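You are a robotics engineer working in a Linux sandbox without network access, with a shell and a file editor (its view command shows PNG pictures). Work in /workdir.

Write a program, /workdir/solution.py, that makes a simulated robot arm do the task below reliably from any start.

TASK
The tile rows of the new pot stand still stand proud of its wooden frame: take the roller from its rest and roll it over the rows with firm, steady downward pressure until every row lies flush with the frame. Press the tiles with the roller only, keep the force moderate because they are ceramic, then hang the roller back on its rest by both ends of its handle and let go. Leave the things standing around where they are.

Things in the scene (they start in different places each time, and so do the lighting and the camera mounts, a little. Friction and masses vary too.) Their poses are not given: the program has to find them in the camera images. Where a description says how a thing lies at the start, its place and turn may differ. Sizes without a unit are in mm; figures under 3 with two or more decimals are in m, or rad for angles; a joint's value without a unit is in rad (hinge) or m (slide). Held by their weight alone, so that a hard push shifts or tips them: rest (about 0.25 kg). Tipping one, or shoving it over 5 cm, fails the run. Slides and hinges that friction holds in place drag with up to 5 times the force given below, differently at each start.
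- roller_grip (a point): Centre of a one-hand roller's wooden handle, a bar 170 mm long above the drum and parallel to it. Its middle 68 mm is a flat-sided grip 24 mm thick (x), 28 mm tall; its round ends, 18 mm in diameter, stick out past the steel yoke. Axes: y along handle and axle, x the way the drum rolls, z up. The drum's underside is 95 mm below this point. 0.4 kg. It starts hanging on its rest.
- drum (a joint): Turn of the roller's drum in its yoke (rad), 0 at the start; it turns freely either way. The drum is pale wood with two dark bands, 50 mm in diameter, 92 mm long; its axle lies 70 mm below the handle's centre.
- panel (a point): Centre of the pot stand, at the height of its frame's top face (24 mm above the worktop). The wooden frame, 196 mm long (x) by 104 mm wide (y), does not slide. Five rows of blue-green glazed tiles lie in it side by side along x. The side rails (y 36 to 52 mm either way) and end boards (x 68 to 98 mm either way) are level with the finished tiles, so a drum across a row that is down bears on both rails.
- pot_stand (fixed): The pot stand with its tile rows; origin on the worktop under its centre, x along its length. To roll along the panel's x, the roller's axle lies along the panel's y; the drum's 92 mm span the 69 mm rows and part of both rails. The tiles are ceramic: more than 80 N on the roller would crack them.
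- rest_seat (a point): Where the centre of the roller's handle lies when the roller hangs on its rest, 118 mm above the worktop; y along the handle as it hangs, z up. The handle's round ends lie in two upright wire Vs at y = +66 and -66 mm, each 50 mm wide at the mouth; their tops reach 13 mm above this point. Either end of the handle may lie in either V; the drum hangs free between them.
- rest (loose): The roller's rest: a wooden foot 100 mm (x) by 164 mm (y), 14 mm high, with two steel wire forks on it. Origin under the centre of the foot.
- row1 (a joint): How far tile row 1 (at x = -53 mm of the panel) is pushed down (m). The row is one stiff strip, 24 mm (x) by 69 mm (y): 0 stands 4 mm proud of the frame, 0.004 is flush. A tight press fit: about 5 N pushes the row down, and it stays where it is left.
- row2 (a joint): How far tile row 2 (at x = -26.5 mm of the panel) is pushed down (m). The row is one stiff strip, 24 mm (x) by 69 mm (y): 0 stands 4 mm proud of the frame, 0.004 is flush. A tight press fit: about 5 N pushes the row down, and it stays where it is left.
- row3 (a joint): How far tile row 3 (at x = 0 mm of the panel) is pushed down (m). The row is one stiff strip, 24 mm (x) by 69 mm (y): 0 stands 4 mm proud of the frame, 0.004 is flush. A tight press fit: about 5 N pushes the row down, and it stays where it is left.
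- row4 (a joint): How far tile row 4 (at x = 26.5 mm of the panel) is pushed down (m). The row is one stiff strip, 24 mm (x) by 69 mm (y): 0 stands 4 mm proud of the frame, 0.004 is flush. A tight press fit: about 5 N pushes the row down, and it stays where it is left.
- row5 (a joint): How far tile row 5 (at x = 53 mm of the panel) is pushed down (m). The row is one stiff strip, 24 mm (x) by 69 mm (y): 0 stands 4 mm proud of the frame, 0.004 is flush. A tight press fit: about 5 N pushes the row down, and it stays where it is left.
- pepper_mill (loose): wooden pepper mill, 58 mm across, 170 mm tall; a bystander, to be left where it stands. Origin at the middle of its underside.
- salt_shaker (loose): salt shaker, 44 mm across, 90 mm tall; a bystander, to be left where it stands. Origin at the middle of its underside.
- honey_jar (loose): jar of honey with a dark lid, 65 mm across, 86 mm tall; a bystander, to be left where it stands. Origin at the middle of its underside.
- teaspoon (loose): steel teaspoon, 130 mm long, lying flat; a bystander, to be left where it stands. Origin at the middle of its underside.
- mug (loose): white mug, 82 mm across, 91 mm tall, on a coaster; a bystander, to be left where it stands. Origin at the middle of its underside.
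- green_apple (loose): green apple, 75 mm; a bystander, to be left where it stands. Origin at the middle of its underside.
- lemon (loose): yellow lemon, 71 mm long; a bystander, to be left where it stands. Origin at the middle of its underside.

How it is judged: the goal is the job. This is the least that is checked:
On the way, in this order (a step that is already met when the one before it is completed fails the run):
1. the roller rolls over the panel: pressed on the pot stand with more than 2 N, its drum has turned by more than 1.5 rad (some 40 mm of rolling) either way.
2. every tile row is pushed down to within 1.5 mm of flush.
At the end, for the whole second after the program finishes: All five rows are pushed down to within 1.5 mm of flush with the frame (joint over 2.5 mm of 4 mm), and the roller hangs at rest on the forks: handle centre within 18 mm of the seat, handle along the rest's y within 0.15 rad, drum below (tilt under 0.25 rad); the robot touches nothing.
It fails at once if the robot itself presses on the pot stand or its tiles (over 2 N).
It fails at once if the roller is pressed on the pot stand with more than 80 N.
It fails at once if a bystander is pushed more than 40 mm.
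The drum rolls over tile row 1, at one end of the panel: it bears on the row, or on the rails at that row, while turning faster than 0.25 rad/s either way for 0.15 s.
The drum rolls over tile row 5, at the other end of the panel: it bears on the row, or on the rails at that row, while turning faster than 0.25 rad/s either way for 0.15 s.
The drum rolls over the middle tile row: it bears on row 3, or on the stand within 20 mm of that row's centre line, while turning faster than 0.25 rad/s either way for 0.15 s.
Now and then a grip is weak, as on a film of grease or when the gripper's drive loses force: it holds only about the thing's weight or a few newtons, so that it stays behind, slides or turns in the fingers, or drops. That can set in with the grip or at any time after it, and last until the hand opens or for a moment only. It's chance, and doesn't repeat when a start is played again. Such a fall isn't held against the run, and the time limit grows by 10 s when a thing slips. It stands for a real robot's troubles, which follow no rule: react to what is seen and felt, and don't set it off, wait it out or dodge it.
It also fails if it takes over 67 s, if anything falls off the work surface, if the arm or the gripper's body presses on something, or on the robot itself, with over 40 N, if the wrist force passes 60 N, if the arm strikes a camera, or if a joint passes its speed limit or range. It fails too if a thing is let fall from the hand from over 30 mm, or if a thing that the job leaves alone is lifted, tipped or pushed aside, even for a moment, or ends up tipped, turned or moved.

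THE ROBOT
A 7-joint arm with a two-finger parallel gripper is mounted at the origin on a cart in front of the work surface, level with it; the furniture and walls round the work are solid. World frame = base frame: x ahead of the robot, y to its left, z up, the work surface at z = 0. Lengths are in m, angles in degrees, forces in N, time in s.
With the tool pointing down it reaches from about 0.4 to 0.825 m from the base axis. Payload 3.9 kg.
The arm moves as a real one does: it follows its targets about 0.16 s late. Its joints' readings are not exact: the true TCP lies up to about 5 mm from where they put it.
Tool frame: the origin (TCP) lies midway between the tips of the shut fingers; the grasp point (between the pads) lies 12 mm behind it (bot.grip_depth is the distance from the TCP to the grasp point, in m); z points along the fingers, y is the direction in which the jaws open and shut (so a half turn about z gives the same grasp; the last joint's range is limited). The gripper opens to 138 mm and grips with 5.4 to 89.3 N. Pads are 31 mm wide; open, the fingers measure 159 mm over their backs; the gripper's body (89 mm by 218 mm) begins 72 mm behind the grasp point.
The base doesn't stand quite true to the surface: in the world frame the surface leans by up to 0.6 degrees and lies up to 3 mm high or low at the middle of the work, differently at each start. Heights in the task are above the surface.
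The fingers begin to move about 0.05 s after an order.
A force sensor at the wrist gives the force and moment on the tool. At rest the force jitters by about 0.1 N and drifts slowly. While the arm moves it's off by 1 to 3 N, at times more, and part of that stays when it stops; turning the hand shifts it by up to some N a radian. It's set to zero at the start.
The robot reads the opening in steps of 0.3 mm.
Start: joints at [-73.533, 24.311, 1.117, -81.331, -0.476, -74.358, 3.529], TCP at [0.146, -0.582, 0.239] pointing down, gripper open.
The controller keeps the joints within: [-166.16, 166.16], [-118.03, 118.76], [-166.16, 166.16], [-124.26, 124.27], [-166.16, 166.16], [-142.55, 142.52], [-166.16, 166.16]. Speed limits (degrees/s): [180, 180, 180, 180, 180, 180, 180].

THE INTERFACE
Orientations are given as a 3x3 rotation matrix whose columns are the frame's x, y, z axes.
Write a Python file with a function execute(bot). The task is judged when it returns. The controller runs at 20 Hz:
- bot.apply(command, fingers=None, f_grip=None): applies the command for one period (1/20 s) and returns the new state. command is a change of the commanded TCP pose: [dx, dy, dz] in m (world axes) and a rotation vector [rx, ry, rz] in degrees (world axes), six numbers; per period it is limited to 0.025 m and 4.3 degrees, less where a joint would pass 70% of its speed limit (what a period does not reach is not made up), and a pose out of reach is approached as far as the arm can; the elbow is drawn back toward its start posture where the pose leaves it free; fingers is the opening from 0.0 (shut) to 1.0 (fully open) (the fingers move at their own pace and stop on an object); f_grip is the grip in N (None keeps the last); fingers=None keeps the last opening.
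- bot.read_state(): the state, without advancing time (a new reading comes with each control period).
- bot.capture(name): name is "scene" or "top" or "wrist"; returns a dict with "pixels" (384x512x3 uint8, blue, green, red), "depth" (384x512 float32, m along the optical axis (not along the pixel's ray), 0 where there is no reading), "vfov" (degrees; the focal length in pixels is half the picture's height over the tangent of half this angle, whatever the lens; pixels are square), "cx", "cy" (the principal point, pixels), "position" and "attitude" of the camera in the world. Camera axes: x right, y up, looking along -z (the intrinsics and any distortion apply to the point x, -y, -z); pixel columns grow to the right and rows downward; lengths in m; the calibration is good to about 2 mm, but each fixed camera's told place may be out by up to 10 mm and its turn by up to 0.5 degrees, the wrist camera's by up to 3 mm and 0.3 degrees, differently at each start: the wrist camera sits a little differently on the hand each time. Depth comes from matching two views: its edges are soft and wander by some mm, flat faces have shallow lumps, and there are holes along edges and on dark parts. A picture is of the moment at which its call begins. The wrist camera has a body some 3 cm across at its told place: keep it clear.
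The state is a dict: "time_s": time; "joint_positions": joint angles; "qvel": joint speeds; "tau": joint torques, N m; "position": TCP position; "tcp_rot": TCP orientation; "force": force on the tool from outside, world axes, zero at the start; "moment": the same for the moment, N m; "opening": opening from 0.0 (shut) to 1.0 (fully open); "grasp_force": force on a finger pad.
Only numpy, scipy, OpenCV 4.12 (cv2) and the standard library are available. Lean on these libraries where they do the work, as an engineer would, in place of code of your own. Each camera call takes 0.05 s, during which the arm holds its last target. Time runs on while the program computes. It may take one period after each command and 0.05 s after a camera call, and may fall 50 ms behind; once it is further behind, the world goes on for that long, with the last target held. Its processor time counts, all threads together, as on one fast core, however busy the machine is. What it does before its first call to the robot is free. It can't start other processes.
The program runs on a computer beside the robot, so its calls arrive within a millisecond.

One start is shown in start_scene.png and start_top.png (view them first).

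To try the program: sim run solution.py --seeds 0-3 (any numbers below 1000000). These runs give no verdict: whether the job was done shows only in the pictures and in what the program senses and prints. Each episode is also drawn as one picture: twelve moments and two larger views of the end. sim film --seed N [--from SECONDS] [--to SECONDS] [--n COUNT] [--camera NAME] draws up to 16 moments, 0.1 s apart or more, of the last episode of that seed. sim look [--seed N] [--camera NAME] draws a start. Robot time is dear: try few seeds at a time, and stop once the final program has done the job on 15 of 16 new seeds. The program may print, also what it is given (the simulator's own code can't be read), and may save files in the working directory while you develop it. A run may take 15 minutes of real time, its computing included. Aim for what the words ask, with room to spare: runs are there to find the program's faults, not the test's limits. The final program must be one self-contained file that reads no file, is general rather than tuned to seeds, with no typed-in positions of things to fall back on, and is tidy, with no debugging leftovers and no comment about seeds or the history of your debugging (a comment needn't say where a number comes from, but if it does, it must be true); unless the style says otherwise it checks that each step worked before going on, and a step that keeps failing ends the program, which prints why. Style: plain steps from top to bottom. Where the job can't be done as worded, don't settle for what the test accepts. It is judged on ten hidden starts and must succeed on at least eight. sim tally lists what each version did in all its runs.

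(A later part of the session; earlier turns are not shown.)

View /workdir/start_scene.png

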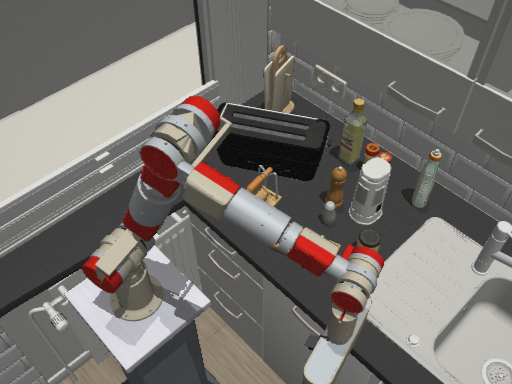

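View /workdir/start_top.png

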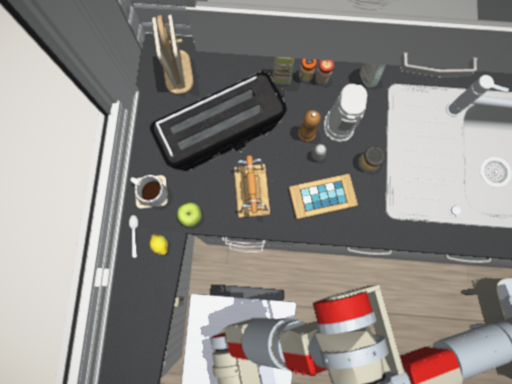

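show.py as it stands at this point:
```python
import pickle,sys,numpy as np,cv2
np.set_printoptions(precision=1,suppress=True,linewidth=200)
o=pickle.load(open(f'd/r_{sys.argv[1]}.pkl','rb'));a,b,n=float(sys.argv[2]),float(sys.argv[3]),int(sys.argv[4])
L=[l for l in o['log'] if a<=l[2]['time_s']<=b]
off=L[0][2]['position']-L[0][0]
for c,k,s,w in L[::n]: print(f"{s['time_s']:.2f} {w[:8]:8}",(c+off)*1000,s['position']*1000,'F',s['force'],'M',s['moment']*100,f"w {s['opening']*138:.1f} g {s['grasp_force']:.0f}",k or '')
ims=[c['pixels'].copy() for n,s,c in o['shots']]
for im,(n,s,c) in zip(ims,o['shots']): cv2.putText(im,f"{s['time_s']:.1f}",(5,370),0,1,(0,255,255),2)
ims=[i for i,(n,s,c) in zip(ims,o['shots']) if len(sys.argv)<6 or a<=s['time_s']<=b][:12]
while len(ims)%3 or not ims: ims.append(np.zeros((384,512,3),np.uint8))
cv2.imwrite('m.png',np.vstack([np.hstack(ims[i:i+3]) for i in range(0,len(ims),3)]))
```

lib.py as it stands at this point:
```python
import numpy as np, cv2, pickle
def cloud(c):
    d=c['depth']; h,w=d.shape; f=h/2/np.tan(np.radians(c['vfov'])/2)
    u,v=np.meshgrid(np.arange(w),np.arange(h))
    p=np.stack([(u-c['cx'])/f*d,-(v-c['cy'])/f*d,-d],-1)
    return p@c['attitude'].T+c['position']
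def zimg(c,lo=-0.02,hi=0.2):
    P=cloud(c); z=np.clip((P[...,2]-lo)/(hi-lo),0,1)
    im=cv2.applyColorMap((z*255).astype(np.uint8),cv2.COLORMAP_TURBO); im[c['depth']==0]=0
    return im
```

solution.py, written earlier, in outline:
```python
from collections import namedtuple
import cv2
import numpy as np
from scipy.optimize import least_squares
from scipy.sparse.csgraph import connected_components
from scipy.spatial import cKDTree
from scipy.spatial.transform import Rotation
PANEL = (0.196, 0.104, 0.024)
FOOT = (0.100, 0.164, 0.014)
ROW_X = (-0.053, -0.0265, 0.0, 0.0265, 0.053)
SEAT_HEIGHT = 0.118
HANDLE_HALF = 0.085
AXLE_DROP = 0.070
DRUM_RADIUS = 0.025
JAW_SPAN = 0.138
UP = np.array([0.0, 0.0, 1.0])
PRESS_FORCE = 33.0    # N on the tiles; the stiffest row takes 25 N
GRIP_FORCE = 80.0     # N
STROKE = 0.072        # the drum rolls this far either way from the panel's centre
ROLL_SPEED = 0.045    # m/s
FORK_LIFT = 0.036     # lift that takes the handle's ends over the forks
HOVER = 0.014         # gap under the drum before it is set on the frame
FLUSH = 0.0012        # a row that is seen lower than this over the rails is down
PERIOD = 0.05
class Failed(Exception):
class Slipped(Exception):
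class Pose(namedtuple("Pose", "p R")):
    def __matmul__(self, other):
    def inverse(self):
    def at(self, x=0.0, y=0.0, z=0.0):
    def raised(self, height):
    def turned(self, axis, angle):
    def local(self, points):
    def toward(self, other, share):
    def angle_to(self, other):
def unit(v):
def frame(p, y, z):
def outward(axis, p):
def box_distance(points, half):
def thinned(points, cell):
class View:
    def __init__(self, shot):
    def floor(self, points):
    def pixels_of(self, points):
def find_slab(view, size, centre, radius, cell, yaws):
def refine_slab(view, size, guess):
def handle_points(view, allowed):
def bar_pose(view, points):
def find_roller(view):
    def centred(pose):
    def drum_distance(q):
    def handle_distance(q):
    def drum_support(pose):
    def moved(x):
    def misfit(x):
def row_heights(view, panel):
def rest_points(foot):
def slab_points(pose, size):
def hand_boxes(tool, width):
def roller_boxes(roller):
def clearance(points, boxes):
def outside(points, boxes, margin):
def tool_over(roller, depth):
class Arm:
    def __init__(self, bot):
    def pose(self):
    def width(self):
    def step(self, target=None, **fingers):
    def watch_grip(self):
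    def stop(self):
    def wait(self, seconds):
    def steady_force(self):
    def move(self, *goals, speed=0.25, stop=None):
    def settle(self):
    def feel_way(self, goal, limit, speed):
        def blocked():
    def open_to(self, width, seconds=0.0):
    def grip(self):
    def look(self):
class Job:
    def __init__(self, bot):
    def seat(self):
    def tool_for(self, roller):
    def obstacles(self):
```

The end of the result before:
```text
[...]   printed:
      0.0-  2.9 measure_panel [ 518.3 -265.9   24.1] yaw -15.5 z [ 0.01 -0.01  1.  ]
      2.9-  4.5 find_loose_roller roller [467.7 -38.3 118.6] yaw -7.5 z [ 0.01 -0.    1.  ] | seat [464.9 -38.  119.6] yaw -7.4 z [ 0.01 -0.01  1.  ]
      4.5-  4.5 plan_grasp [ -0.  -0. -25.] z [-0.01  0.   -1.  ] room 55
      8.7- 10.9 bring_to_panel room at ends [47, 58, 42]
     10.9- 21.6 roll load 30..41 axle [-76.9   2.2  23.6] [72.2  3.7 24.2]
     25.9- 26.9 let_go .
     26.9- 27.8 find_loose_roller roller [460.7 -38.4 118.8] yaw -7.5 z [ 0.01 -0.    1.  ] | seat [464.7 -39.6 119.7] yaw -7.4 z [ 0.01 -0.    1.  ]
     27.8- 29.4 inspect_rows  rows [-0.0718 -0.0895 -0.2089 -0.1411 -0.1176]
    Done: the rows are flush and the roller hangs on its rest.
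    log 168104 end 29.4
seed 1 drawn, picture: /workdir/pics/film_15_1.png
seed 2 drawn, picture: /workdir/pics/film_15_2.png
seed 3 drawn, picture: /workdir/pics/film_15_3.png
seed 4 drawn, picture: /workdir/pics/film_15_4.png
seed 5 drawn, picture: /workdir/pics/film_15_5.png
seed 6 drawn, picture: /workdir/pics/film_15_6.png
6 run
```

```bash
cd /workdir; cat > rep.py <<'E'
import sys,pickle,importlib
from solution import *
np.set_printoptions(precision=2,suppress=True,linewidth=200)
for k in sys.argv[1:]:
  o=pickle.load(open(f'd/r_{k}.pkl','rb'));print('==',k)
  for n,s,c in o['shots']:
    if n!='wrist':continue
    v=View(c);tool=Pose(s['position'],s['tcp_rot']);r=find_roller(v)
    hp=handle_points(v,(v.saturation>151)&(v.height<.3))
    txt='None' if r is None else f"{(tool.inverse()@r).p*1000} y {(tool.inverse()@r).R[:,1]} z {(tool.inverse()@r).R[:,2]}"
    print(f"{s['time_s']:.1f} w {s['opening']*138:.1f} g {s['grasp_force']:.0f} Fz {s['force'][2]:.1f} hp",None if hp is None else (len(hp),np.percentile(tool.local(hp)[:,0],[0,100])*1000),txt)
E
python3 rep.py 967096 955905 713520 862760; python3 show.py 862760 0 40 1000
```

View /workdir/m.png

```text
== 967096
3.9 w 137.9 g 0 Fz -2.2 hp (887, array([ 14.48, 121.12])) [ 37.92 266.62 128.34] y [ 0.98  0.21 -0.06] z [-0.06 -0.   -1.  ]
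5.7 w 137.9 g 0 Fz -2.1 hp (1288, array([-46.58, 126.81])) [41.69 15.4  96.  ] y [ 1.   -0.    0.02] z [ 0.02  0.   -1.  ]
9.2 w 23.7 g 80 Fz 0.6 hp (1145, array([-16.88,  84.69])) [  1.28  -2.05 -25.01] y [ 1. -0. -0.] z [-0.   -0.01 -1.  ]
10.0 w 23.7 g 80 Fz -5.5 hp (1137, array([-17.33,  85.79])) [  2.22  -2.33 -25.07] y [1. 0. 0.] z [ 0.   -0.02 -1.  ]
12.7 w 23.7 g 80 Fz -5.2 hp (95, array([37.4 , 46.36])) [  41.18 -127.38  100.9 ] y [-0.09  1.   -0.01] z [ 0.99  0.09 -0.11]
13.1 w 23.7 g 80 Fz -5.5 hp (1151, array([-17.64,  85.74])) [  2.04  -2.21 -24.66] y [ 1.   -0.   -0.01] z [-0.01 -0.02 -1.  ]
15.4 w 27.9 g 80 Fz 7.2 hp (1323, array([-25.05,  84.48])) [  1.06  -2.5  -20.98] y [ 1. -0. -0.] z [-0.   -0.24 -0.97]
16.2 w 27.9 g 80 Fz -5.6 hp (1294, array([-24.87,  85.44])) [  1.53  -2.63 -20.84] y [ 1. -0. -0.] z [-0.   -0.24 -0.97]
17.2 w 27.9 g 80 Fz -6.3 hp (1293, array([-22.98,  85.47])) [  1.52  -2.56 -21.03] y [ 1. -0.  0.] z [ 0.   -0.24 -0.97]
27.8 w 27.9 g 80 Fz -5.4 hp (1294, array([-20.99,  85.18])) [  1.47  -2.58 -21.12] y [ 1. -0.  0.] z [ 0.   -0.24 -0.97]
29.6 w 27.9 g 80 Fz -5.4 hp (1261, array([-21.87,  85.58])) [  1.06  -2.35 -20.97] y [ 1. -0.  0.] z [ 0.   -0.24 -0.97]
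34.2 w 46.1 g 0 Fz -1.5 hp (1329, array([-43.19, 124.17])) [40.25  1.09 95.75] y [1.   0.   0.02] z [ 0.02 -0.02 -1.  ]
36.1 w 46.1 g 0 Fz -1.8 hp (600, array([ 1.75, 95.47])) [ 10.3  255.03 102.26] y [ 0.99  0.13 -0.11] z [-0.11 -0.02 -0.99]
== 955905
2.9 w 137.9 g 0 Fz -1.1 hp (1781, array([-26.58, 143.22])) [  60.2  -217.78  122.71] y [0.97 0.23 0.03] z [ 0.03  0.01 -1.  ]
4.5 w 137.9 g 0 Fz -1.4 hp (1342, array([-38.33, 135.51])) [49.45  2.   95.69] y [ 1.   -0.02  0.01] z [ 0.01 -0.01 -1.  ]
8.0 w 23.4 g 80 Fz 5.7 hp (108, array([-27.77,  71.32])) [-12.05 109.93  86.01] y [ 0.99 -0.14 -0.03] z [ 0.13  0.96 -0.23]
8.4 w 23.4 g 80 Fz 5.0 hp (122, array([-27.8 ,  71.25])) [-12.2  110.47  86.65] y [ 0.99 -0.15 -0.02] z [ 0.14  0.97 -0.22]
10.6 w 46.1 g 0 Fz -1.3 hp (1310, array([-35.4 , 130.28])) [47.72  0.44 95.3 ] y [ 1.   -0.    0.01] z [ 0.01 -0.01 -1.  ]
14.0 w 23.4 g 80 Fz 0.3 hp (112, array([-35.29,  64.15])) [-19.52 110.82  87.72] y [ 0.99 -0.13 -0.02] z [ 0.12  0.97 -0.22]
14.4 w 23.4 g 80 Fz 3.0 hp (115, array([-35.52,  64.18])) [-19.57 111.42  87.61] y [ 0.99 -0.13 -0.02] z [ 0.13  0.97 -0.22]
16.5 w 46.1 g 0 Fz -1.2 hp (1332, array([-42.24, 128.89])) [44.25 -1.33 95.36] y [ 1.   -0.01  0.01] z [ 0.01  0.   -1.  ]
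19.9 w 23.4 g 80 Fz -1.0 hp (1041, array([-13.42,  83.93])) [  0.06  -0.07 -24.78] y [ 1.   -0.   -0.01] z [-0.01 -0.01 -1.  ]
20.7 w 23.4 g 80 Fz -4.8 hp (1046, array([-11.46,  83.76])) [  0.67  -0.3  -24.77] y [ 1.   -0.   -0.01] z [-0.01 -0.01 -1.  ]
22.6 w 23.4 g 80 Fz -5.2 hp (1076, array([-12.69,  83.71])) [  0.1   -0.11 -24.69] y [ 1.   -0.   -0.01] z [-0.01 -0.   -1.  ]
33.1 w 23.4 g 80 Fz -5.0 hp (1052, array([-12.25,  83.73])) [ -0.03  -0.34 -25.11] y [ 1. -0. -0.] z [-0.   -0.01 -1.  ]
34.2 w 23.4 g 80 Fz -5.1 hp (1043, array([-11.86,  83.91])) [  0.73  -0.29 -24.77] y [ 1.   -0.   -0.01] z [-0.01 -0.01 -1.  ]
39.0 w 46.1 g 0 Fz -1.7 hp (1312, array([-46.8 , 124.72])) [40.   -1.36 94.4 ] y [ 1.   -0.    0.01] z [ 0.01 -0.   -1.  ]
40.7 w 46.1 g 0 Fz -1.3 hp (980, array([-31.95, 132.88])) [  51.19 -216.92   94.39] y [0.98 0.22 0.01] z [ 0.01  0.   -1.  ]
== 713520
3.3 w 137.9 g 0 Fz -0.4 hp (1537, array([-99.35,  61.1 ])) [-16.7  220.35 124.52] y [0.91 0.41 0.01] z [ 0.    0.02 -1.  ]
4.9 w 137.9 g 0 Fz -0.4 hp (1309, array([-50.9 , 122.53])) [36.93  0.84 98.22] y [ 1.    0.01 -0.  ] z [-0.  0. -1.]
8.3 w 23.7 g 80 Fz 2.1 hp (1153, array([-18.08,  85.79])) [  2.36  -0.03 -24.34] y [ 1. -0. -0.] z [-0. -0. -1.]
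9.1 w 23.7 g 80 Fz -4.6 hp (1136, array([-17.16,  85.39])) [  2.31   0.02 -24.21] y [ 1.   -0.   -0.01] z [-0.01 -0.   -1.  ]
11.2 w 23.7 g 80 Fz -4.0 hp (1631, array([-18.15, 125.18])) [ 40.72  -0.03 -27.36] y [ 1.    0.03 -0.06] z [-0.06  0.02 -1.  ]
11.6 w 23.7 g 80 Fz -4.2 hp (88, array([29.09, 53.36])) [  39.52 -124.69  100.91] y [-0.08  1.    0.01] z [ 0.99  0.08 -0.12]
13.8 w 46.1 g 0 Fz -0.2 hp (1264, array([-58.25, 108.41])) [ 26.   -49.1  176.18] y [ 1.   -0.04 -0.  ] z [-0.04 -0.99  0.16]
14.6 w 46.1 g 0 Fz -0.6 hp (1160, array([-45.95, 120.06])) [ 37.71   1.13 176.85] y [ 1.  0. -0.] z [ 0.   -0.99  0.16]
18.6 w 28.7 g 79 Fz 5.3 hp (1355, array([-30.17,  83.82])) [ 0.77  0.41 -5.26] y [ 1. -0. -0.] z [-0.   -0.99  0.13]
19.4 w 28.7 g 77 Fz -3.4 hp (1305, array([-30.48,  84.78])) [ 0.81  0.25 -5.12] y [ 1. -0. -0.] z [-0.   -0.99  0.13]
21.8 w 28.7 g 77 Fz -3.4 hp (1207, array([-35.22,  83.31])) [ 0.26  0.45 -5.49] y [ 1.  0. -0.] z [ 0.   -0.99  0.12]
28.0 w 46.1 g 0 Fz -0.4 hp (1323, array([-50.55, 123.88])) [37.84 -3.41 97.99] y [ 1. -0. -0.] z [-0.    0.06 -1.  ]
31.4 w 23.7 g 80 Fz 1.7 hp (1130, array([-20.63,  86.49])) [  2.19   0.27 -24.61] y [ 1. -0. -0.] z [-0. -0. -1.]
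32.1 w 23.7 g 80 Fz -3.9 hp (1162, array([-19.79,  86.32])) [  2.91   0.08 -24.68] y [ 1.    0.   -0.01] z [-0.01 -0.   -1.  ]
34.2 w 23.7 g 80 Fz -4.0 hp (1636, array([-19.03, 123.4 ])) [ 40.87   0.59 -28.33] y [ 1.    0.04 -0.07] z [-0.07  0.03 -1.  ]
34.6 w 23.7 g 80 Fz -4.1 hp (1155, array([-21.58,  86.3 ])) [  1.77  -0.02 -25.05] y [ 1. -0.  0.] z [ 0. -0. -1.]
37.0 w 27.9 g 80 Fz 4.7 hp (1788, array([-20.63, 119.72])) [ 38.26   0.98 -28.15] y [ 0.99  0.02 -0.17] z [-0.16 -0.21 -0.96]
37.8 w 27.9 g 80 Fz -4.2 hp (91, array([27.91, 55.17])) [  39.82 -126.2    97.37] y [-0.13  0.99  0.02] z [ 0.98  0.13 -0.12]
38.1 w 27.9 g 80 Fz -3.8 hp (1849, array([-21.96, 123.18])) [ 39.74   0.57 -25.72] y [ 1.    0.01 -0.07] z [-0.06 -0.22 -0.97]
39.6 w 27.9 g 80 Fz -2.7 hp (81, array([-60.04,   5.11])) [ -16.53 -136.87  154.19] y [ 0.36  0.9  -0.24] z [-0.92  0.3  -0.25]
40.0 w 27.9 g 80 Fz -3.2 hp (84, array([-57.94,  14.31])) [  -6.53 -133.88  149.9 ] y [ 0.43  0.88 -0.23] z [-0.89  0.36 -0.27]
42.7 w 46.1 g 0 Fz 0.0 hp (1098, array([-37.07, 127.4 ])) [ 45.5   27.28 189.71] y [ 0.99  0.15 -0.  ] z [-0.15  0.99  0.01]
46.8 w 29.0 g 79 Fz 6.5 hp (1138, array([-28.32,  73.61])) [-9.83 -0.65 -8.41] y [ 1. -0. -0.] z [0.   0.99 0.13]
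47.6 w 29.0 g 77 Fz -3.7 hp (1113, array([-28.01,  73.66])) [-9.91 -0.73 -9.42] y [1.   0.01 0.01] z [ 0.01 -0.64 -0.77]
50.1 w 29.0 g 77 Fz -3.5 hp (1141, array([-28.13,  73.16])) [-10.07  -0.34  -8.7 ] y [ 1.  0. -0.] z [-0.    0.99  0.12]
57.4 w 46.1 g 0 Fz -0.3 hp (1362, array([-48.78, 121.41])) [36.34  2.54 97.58] y [ 1. -0. -0.] z [-0.   -0.04 -1.  ]
60.9 w 23.4 g 80 Fz 0.7 hp (1150, array([-18.08,  85.75])) [  1.78   0.07 -25.46] y [ 1. -0. -0.] z [-0. -0. -1.]
61.7 w 23.4 g 80 Fz -3.5 hp (1132, array([-15.67,  85.25])) [  2.1   -0.18 -25.57] y [ 1.  0. -0.] z [-0. -0. -1.]
64.1 w 23.4 g 80 Fz -4.2 hp (1622, array([-15.49, 123.32])) [ 40.18  -0.19 -29.33] y [ 1.    0.02 -0.08] z [-0.08  0.03 -1.  ]
== 862760
3.6 w 137.9 g 0 Fz -1.6 hp (1560, array([  9.01, 176.58])) [ 93.08 174.35 131.03] y [ 1.   -0.03  0.03] z [ 0.03  0.01 -1.  ]
5.1 w 137.9 g 0 Fz -1.2 hp (1297, array([-39.91, 127.86])) [ 43.42   4.65 100.25] y [1.   0.01 0.01] z [ 0.01  0.01 -1.  ]
8.5 w 23.4 g 80 Fz 1.8 hp (291, array([-26.01,  14.53])) [  -1.04 -134.32   80.72] y [ 0.09 -0.99  0.05] z [ 0.99  0.08 -0.1 ]
8.9 w 23.4 g 80 Fz 3.3 hp (1061, array([-10.33,  83.93])) [  0.73   0.91 -25.39] y [ 1. -0. -0.] z [-0.  0. -1.]
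11.6 w 46.1 g 0 Fz -1.3 hp (1309, array([-44.17, 126.08])) [41.01  0.74 98.61] y [1.   0.01 0.01] z [ 0.01  0.01 -1.  ]
15.1 w 23.4 g 80 Fz -1.5 hp (1079, array([-10.78,  84.23])) [  0.69   0.7  -25.2 ] y [ 1.    0.   -0.01] z [-0.01  0.   -1.  ]
15.8 w 23.4 g 80 Fz -5.0 hp (1052, array([-10.54,  83.53])) [  0.02   0.57 -25.19] y [ 1.    0.   -0.01] z [-0.01  0.   -1.  ]
17.6 w 23.4 g 80 Fz -5.7 hp (86, array([ 3.39, 53.14])) [ 37.31 -61.25  99.37] y [-0.16 -0.99 -0.06] z [ 0.98 -0.15 -0.16]
18.0 w 23.4 g 80 Fz -5.3 hp (164, array([ 6.36, 54.98])) [ 42.9  -62.49  99.49] y [-0.2  -0.98 -0.08] z [ 0.97 -0.18 -0.17]
20.2 w 46.1 g 0 Fz -1.3 hp (1306, array([-38.3 , 130.65])) [ 47.77 -67.82 177.53] y [1.   0.02 0.  ] z [ 0.02 -0.99  0.15]
21.1 w 46.1 g 0 Fz -1.1 hp (1232, array([-43.25, 121.64])) [ 39.25   1.   177.65] y [1.   0.01 0.01] z [ 0.   -0.99  0.15]
25.0 w 29.2 g 79 Fz 5.5 hp None None
25.4 w 29.2 g 79 Fz 5.0 hp None None
27.9 w 46.1 g 0 Fz -1.6 hp (1251, array([-36.83, 129.45])) [ 46.    -6.79 176.98] y [ 1.   -0.03  0.  ] z [-0.03 -0.99  0.16]
31.8 w 29.2 g 79 Fz 4.9 hp None None
32.2 w 29.2 g 79 Fz 5.6 hp None None
34.7 w 46.1 g 0 Fz -1.4 hp (1246, array([-36.35, 129.57])) [ 46.48  -5.11 176.78] y [ 1.   -0.04  0.  ] z [-0.04 -0.99  0.16]
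38.7 w 28.7 g 79 Fz 2.5 hp None None
0.10 measure_ [ 152.1 -577.2  228.3] [ 152.1 -577.2  228.3] F [ 0.6  0.  -4. ] M [ 1.2 -3.7 -1.9] w 137.9 g 0
```

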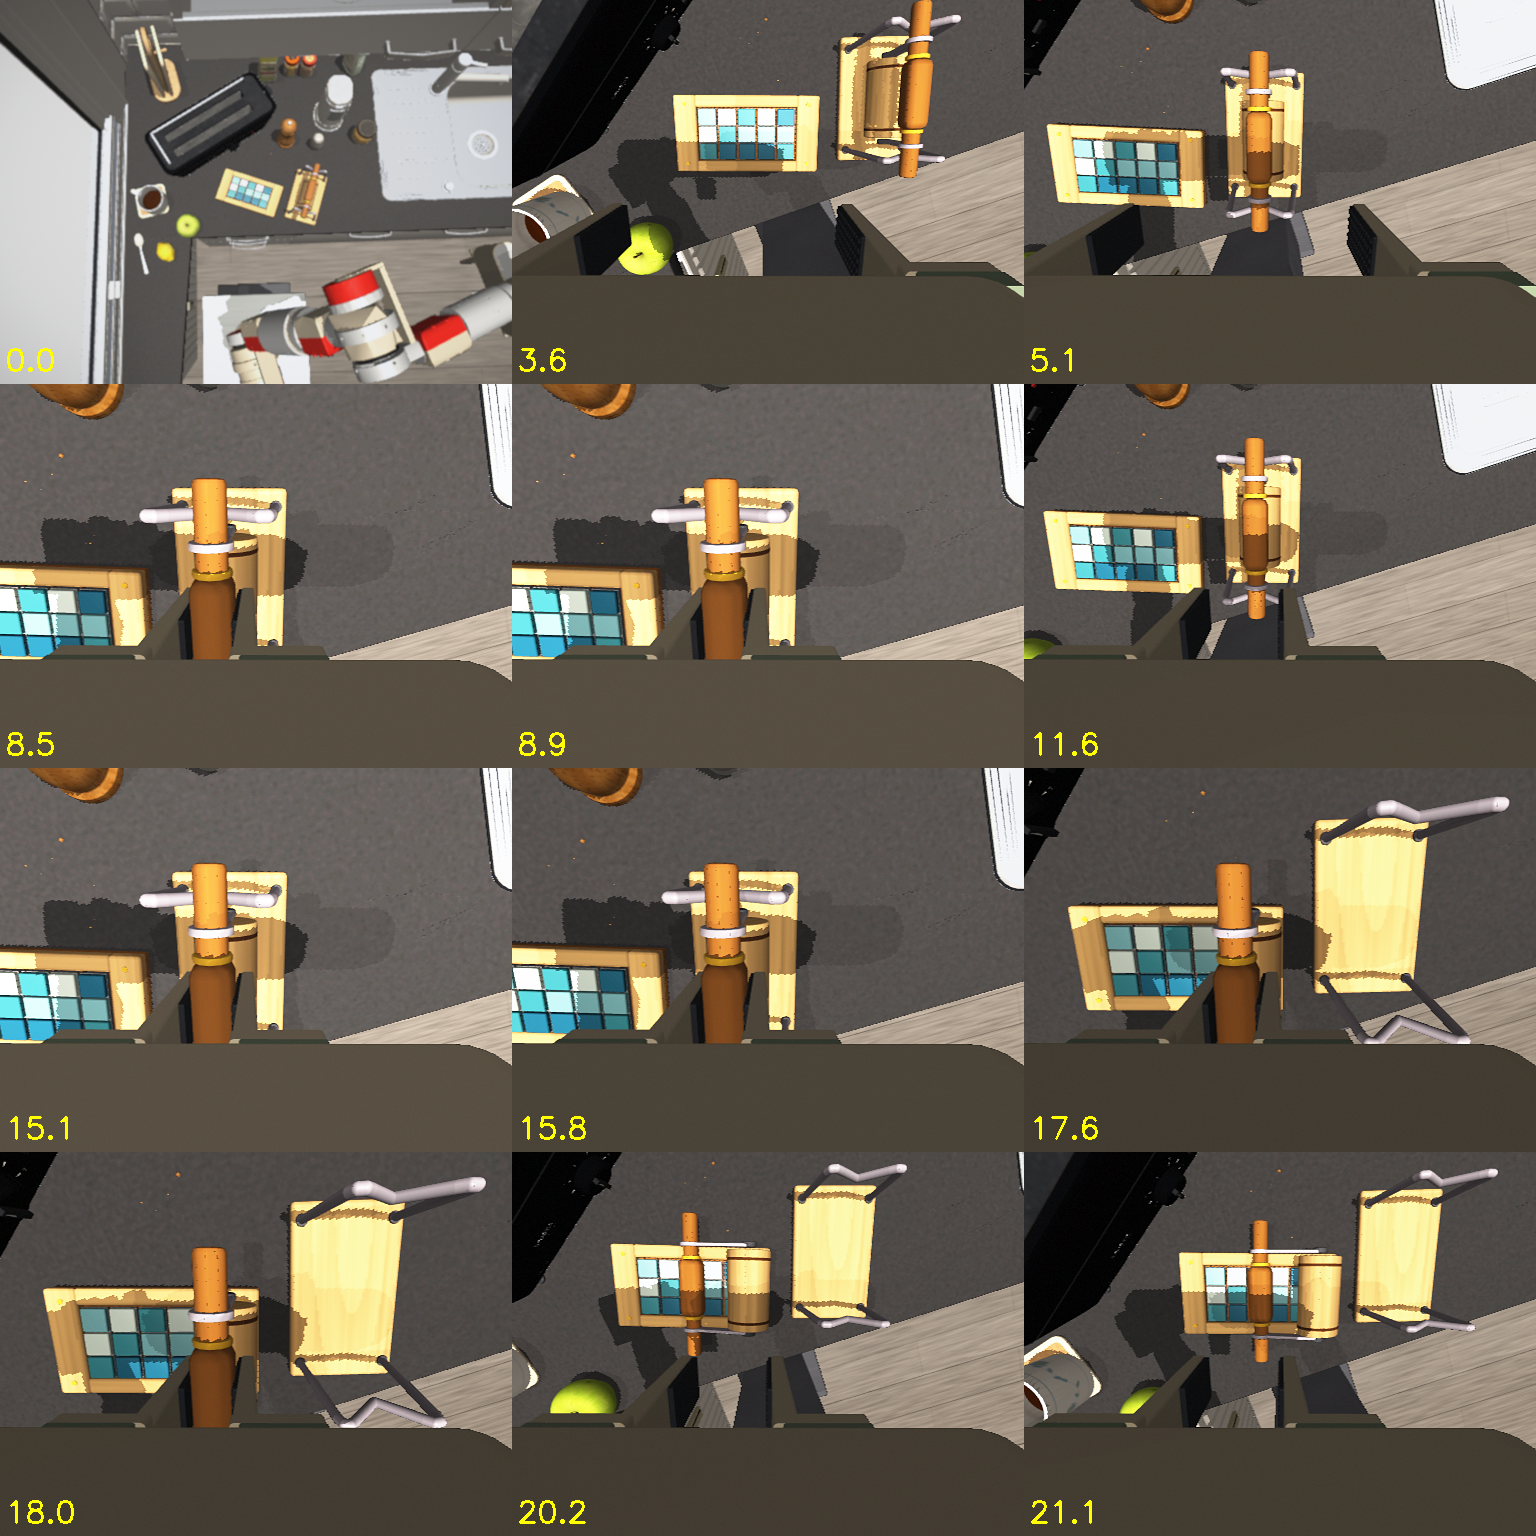

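```bash
cd /workdir; cat > col.py <<'E'
import sys,pickle,glob
from solution import *
np.set_printoptions(precision=2,suppress=True,linewidth=200)
for f in sorted(glob.glob('d/r_*')):
  o=pickle.load(open(f,'rb'));print('==',f)
  for n,s,c in o['shots'][2:7:1]:
    v=View(c);tool=Pose(s['position'],s['tcp_rot'])
    q=tool.local(v.points)
    org=v.smooth&(v.hue<35)&(v.saturation>60)&(v.value>35)
    if s['grasp_force']>10: hm=org&(np.hypot(q[...,1],q[...,2]+.025)<.018)&(q[...,0]<.08)
    else: hm=org&(abs(v.height-.125)<.012)&(abs(q[...,1])<.04)&(q[...,0]<.125)
    if hm.sum()<50: continue
    wm=org&(v.height<.03)&(v.height>.01)&(abs(q[...,0])<.1)
    print(f"{s['time_s']:.1f} S",np.percentile(v.saturation[hm],[2,10,50,90]),np.percentile(v.saturation[wm],[50,90,98,99.8]),' H',np.percentile(v.hue[hm],[2,50,90,98]),np.percentile(v.hue[wm&(v.saturation>140)],[2,10,50]) if (wm&(v.saturation>140)).sum() else '')
o=pickle.load(open('d/r_862760.pkl','rb'));o2=pickle.load(open('d/r_713520.pkl','rb'))
sh=[o['shots'][8],o['shots'][12],o2['shots'][5],o2['shots'][-7]]
rows=[]
for n,s,c in sh:
    v=View(c);m=v.smooth&(v.hue>4)&(v.hue<24)&(v.value>35)&(v.saturation>151);im=c['pixels'].copy();im[m]=(255,0,255)
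    rows.append(np.hstack([c['pixels'][:300],im[:300]]))
cv2.imwrite('m.png',np.vstack(rows))
E
python3 col.py
```

View /workdir/m.png

```text
== d/r_168104.pkl
4.5 S [167. 171. 180. 187.] [ 84. 133. 171. 195.]  H [14. 17. 19. 25.] [14. 14. 16.]
8.0 S [169. 174. 183. 188.] [ 91.   138.   174.08 199.  ]  H [14. 15. 18. 24.] [13. 14. 16.]
8.7 S [168.32 174.   183.   187.  ] [ 91. 138. 174. 199.]  H [14. 15. 18. 24.] [13. 14. 16.]
10.9 S [166. 172. 182. 186.] [ 88. 142. 188. 196.]  H [13. 15. 18. 25.] [13. 14. 16.]
21.6 S [165. 172. 182. 186.] [ 87. 144. 188. 197.]  H [14. 15. 18. 26.] [13. 14. 16.]
== d/r_331945.pkl
4.4 S [129. 135. 172. 180.] [130.   138.   167.84 193.98]  H [14. 18. 28. 32.] [13. 14. 17.]
7.8 S [124. 132. 177. 180.] [128. 136. 164. 186.]  H [14. 15. 28. 30.] [13. 14. 16.]
8.7 S [123. 132. 177. 180.] [127. 136. 166. 187.]  H [14. 15. 28. 30.] [13. 14. 16.]
10.6 S [170. 174. 184. 189.] [105. 145. 159. 197.]  H [13. 14. 19. 20.] [13. 16. 17.]
21.1 S [170. 174. 184. 189.] [107. 145. 154. 197.]  H [13. 14. 19. 20.] [13. 16. 17.]
== d/r_713520.pkl
4.9 S [163.76 171.   181.   186.  ] [109. 139. 166. 201.]  H [13. 14. 15. 21.] [13. 14. 16.]
8.3 S [156. 170. 177. 183.] [110.   137.   172.   196.57]  H [12. 14. 15. 20.] [13. 13. 15.]
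9.1 S [163. 170. 177. 184.] [109.   137.   175.   197.72]  H [13. 14. 15. 20.] [13.  13.5 15. ]
11.2 S [156.8 169.  176.  183. ] [ 90. 134. 145. 192.]  H [12. 14. 15. 20.] [12. 15. 17.]
11.6 S [151.3 169.  176.  183. ] [ 90. 134. 145. 192.]  H [12. 14. 15. 20.] [13. 14. 17.]
== d/r_8.pkl
4.5 S [156.18 163.   172.   178.  ] [ 90.   136.   189.   233.74]  H [12. 15. 18. 25.] [13. 14. 15.]
7.8 S [153. 168. 174. 178.] [100. 135. 162. 186.]  H [12. 14. 17. 28.] [12. 13. 15.]
8.5 S [156. 168. 174. 178.] [ 99.   136.   161.54 185.  ]  H [12. 14. 17. 28.] [12.1 13.  15. ]
10.4 S [156. 169. 174. 178.] [ 88.   135.   147.   189.57]  H [12. 13. 17. 21.] [12. 13. 14.]
19.9 S [155.12 169.   174.   179.  ] [ 90. 135. 148. 188.]  H [12. 13. 17. 21.] [12. 13. 14.]
== d/r_862760.pkl
5.1 S [161.98 179.   187.   193.  ] [130.   140.   177.   201.46]  H [13. 16. 19. 29.] [12. 13. 17.]
8.5 S [162.52 170.   185.   190.  ] [130.   137.   175.   201.65]  H [13. 14. 21. 22.] [12. 13. 15.]
8.9 S [164. 170. 185. 190.] [130. 137. 174. 201.]  H [13. 14. 21. 22.] [12.  13.  15.5]
11.6 S [169.26 179.   187.   193.  ] [131.  139.  174.3 201. ]  H [13.   15.   19.   28.74] [12. 13. 16.]
15.1 S [163. 169. 184. 190.] [130. 137. 172. 199.]  H [13. 14. 21. 22.] [12. 13. 16.]
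== d/r_955905.pkl
4.5 S [159. 167. 175. 181.] [ 95.   136.   147.   175.58]  H [13. 16. 19. 24.] [13. 14. 15.]
8.0 S [155. 172. 178. 182.] [ 93. 137. 151. 178.]  H [13. 14. 17. 25.] [13. 14. 16.]
8.4 S [153. 172. 178. 182.] [ 93. 137. 151. 178.]  H [13. 14. 17. 25.] [13. 14. 16.]
10.6 S [160. 168. 175. 181.] [ 93. 136. 142. 175.]  H [13. 16. 19. 23.] [12.06 13.   15.  ]
14.0 S [152. 173. 178. 182.] [ 93.  137.  150.  177.2]  H [13. 14. 17. 25.] [13. 14. 16.]
== d/r_967096.pkl
5.7 S [168.68 176.   180.   185.  ] [107. 146. 186. 195.]  H [12. 15. 16. 23.] [12. 15. 18.]
9.2 S [162. 178. 183. 188.] [118.   179.   190.26 197.  ]  H [12. 14. 16. 23.] [13. 15. 18.]
10.0 S [163. 178. 183. 188.] [120. 179. 191. 197.]  H [12. 14. 15. 23.] [13. 15. 18.]
12.7 S [164. 176. 181. 186.] [100. 141. 150. 190.]  H [12. 14. 16. 23.] [14. 16. 18.]
13.1 S [161. 176. 181. 186.] [100.   140.   149.   190.38]  H [12. 14. 16. 23.] [14. 16. 18.]
```

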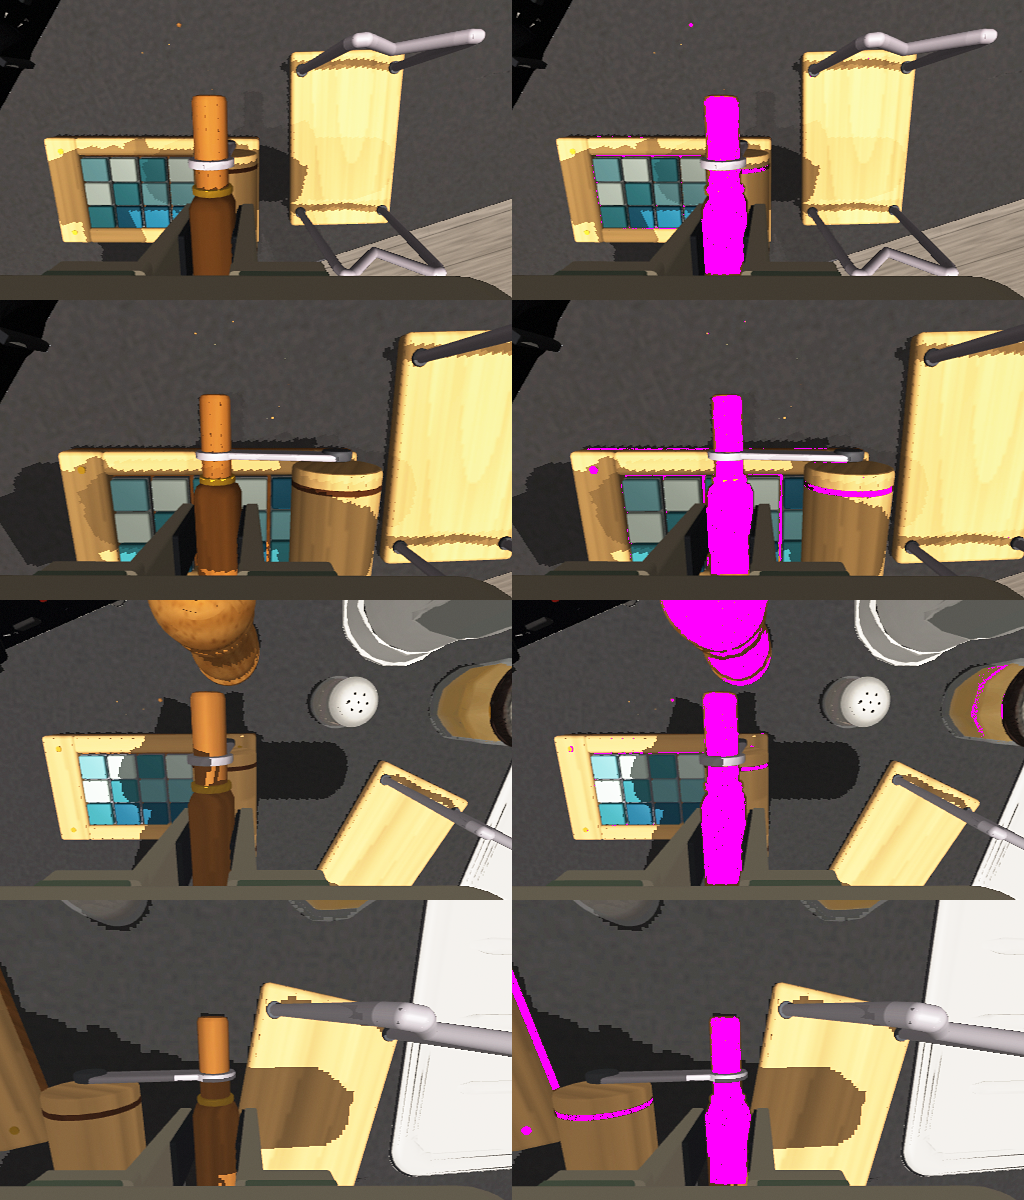

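```bash
cd /workdir; cat > col.py <<'E'
import sys,pickle,glob
from solution import *
import lib
rows=[]
pl=np.full((600,1024,3),255,np.uint8)
for k,i in (('331945',2),('331945',3),('862760',2),('8',2),('168104',3),('967096',2)):
    n,s,c=pickle.load(open(f'd/r_{k}.pkl','rb'))['shots'][i];v=View(c);px=c['pixels']
    w=v.smooth&(v.height<.005)&(v.saturation<70)&(v.value<130);g=px[w].mean(0);print(g)
    b=px*(g.mean()/g)
    tool=Pose(s['position'],s['tcp_rot']);r=find_roller(v);q=r.local(v.points)
    hm=v.smooth&(np.hypot(q[...,0],q[...,2])<.016)&(abs(q[...,1])<.085);wm=v.smooth&(v.height>.01)&(v.height<.08)&(abs(q[...,0])<.05)&(abs(q[...,1])<.08)
    for m,col in ((wm,(255,0,0)),(hm,(0,0,255))):
        y=(599-np.clip(b[m][:,0]/b[m][:,1]*500,0,599)).astype(int);pl[y,px[m][:,1].astype(int)*2]=col
        y=(599-np.clip(b[m][:,0]/b[m][:,2]*500,0,599)).astype(int);pl[y,512+px[m][:,1].astype(int)*2]=col
    if k=='331945': rows.append(px)
for t in range(0,11): cv2.line(pl,(0,599-t*50),(1024,599-t*50),(0,160,0))
cv2.imwrite('m.png',np.vstack([np.hstack(rows),pl]))
E
python3 col.py
```

View /workdir/m.png

```text
[ 98.05316361  97.7234254  101.50365752]
[100.09089863  99.77042372 103.70531862]
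[77.402018   80.05287456 84.58919861]
[80.93555498 79.04708122 80.16736809]
[69.03329727 68.07659697 69.70050123]
[62.44581312 66.24984709 73.93293316]
```

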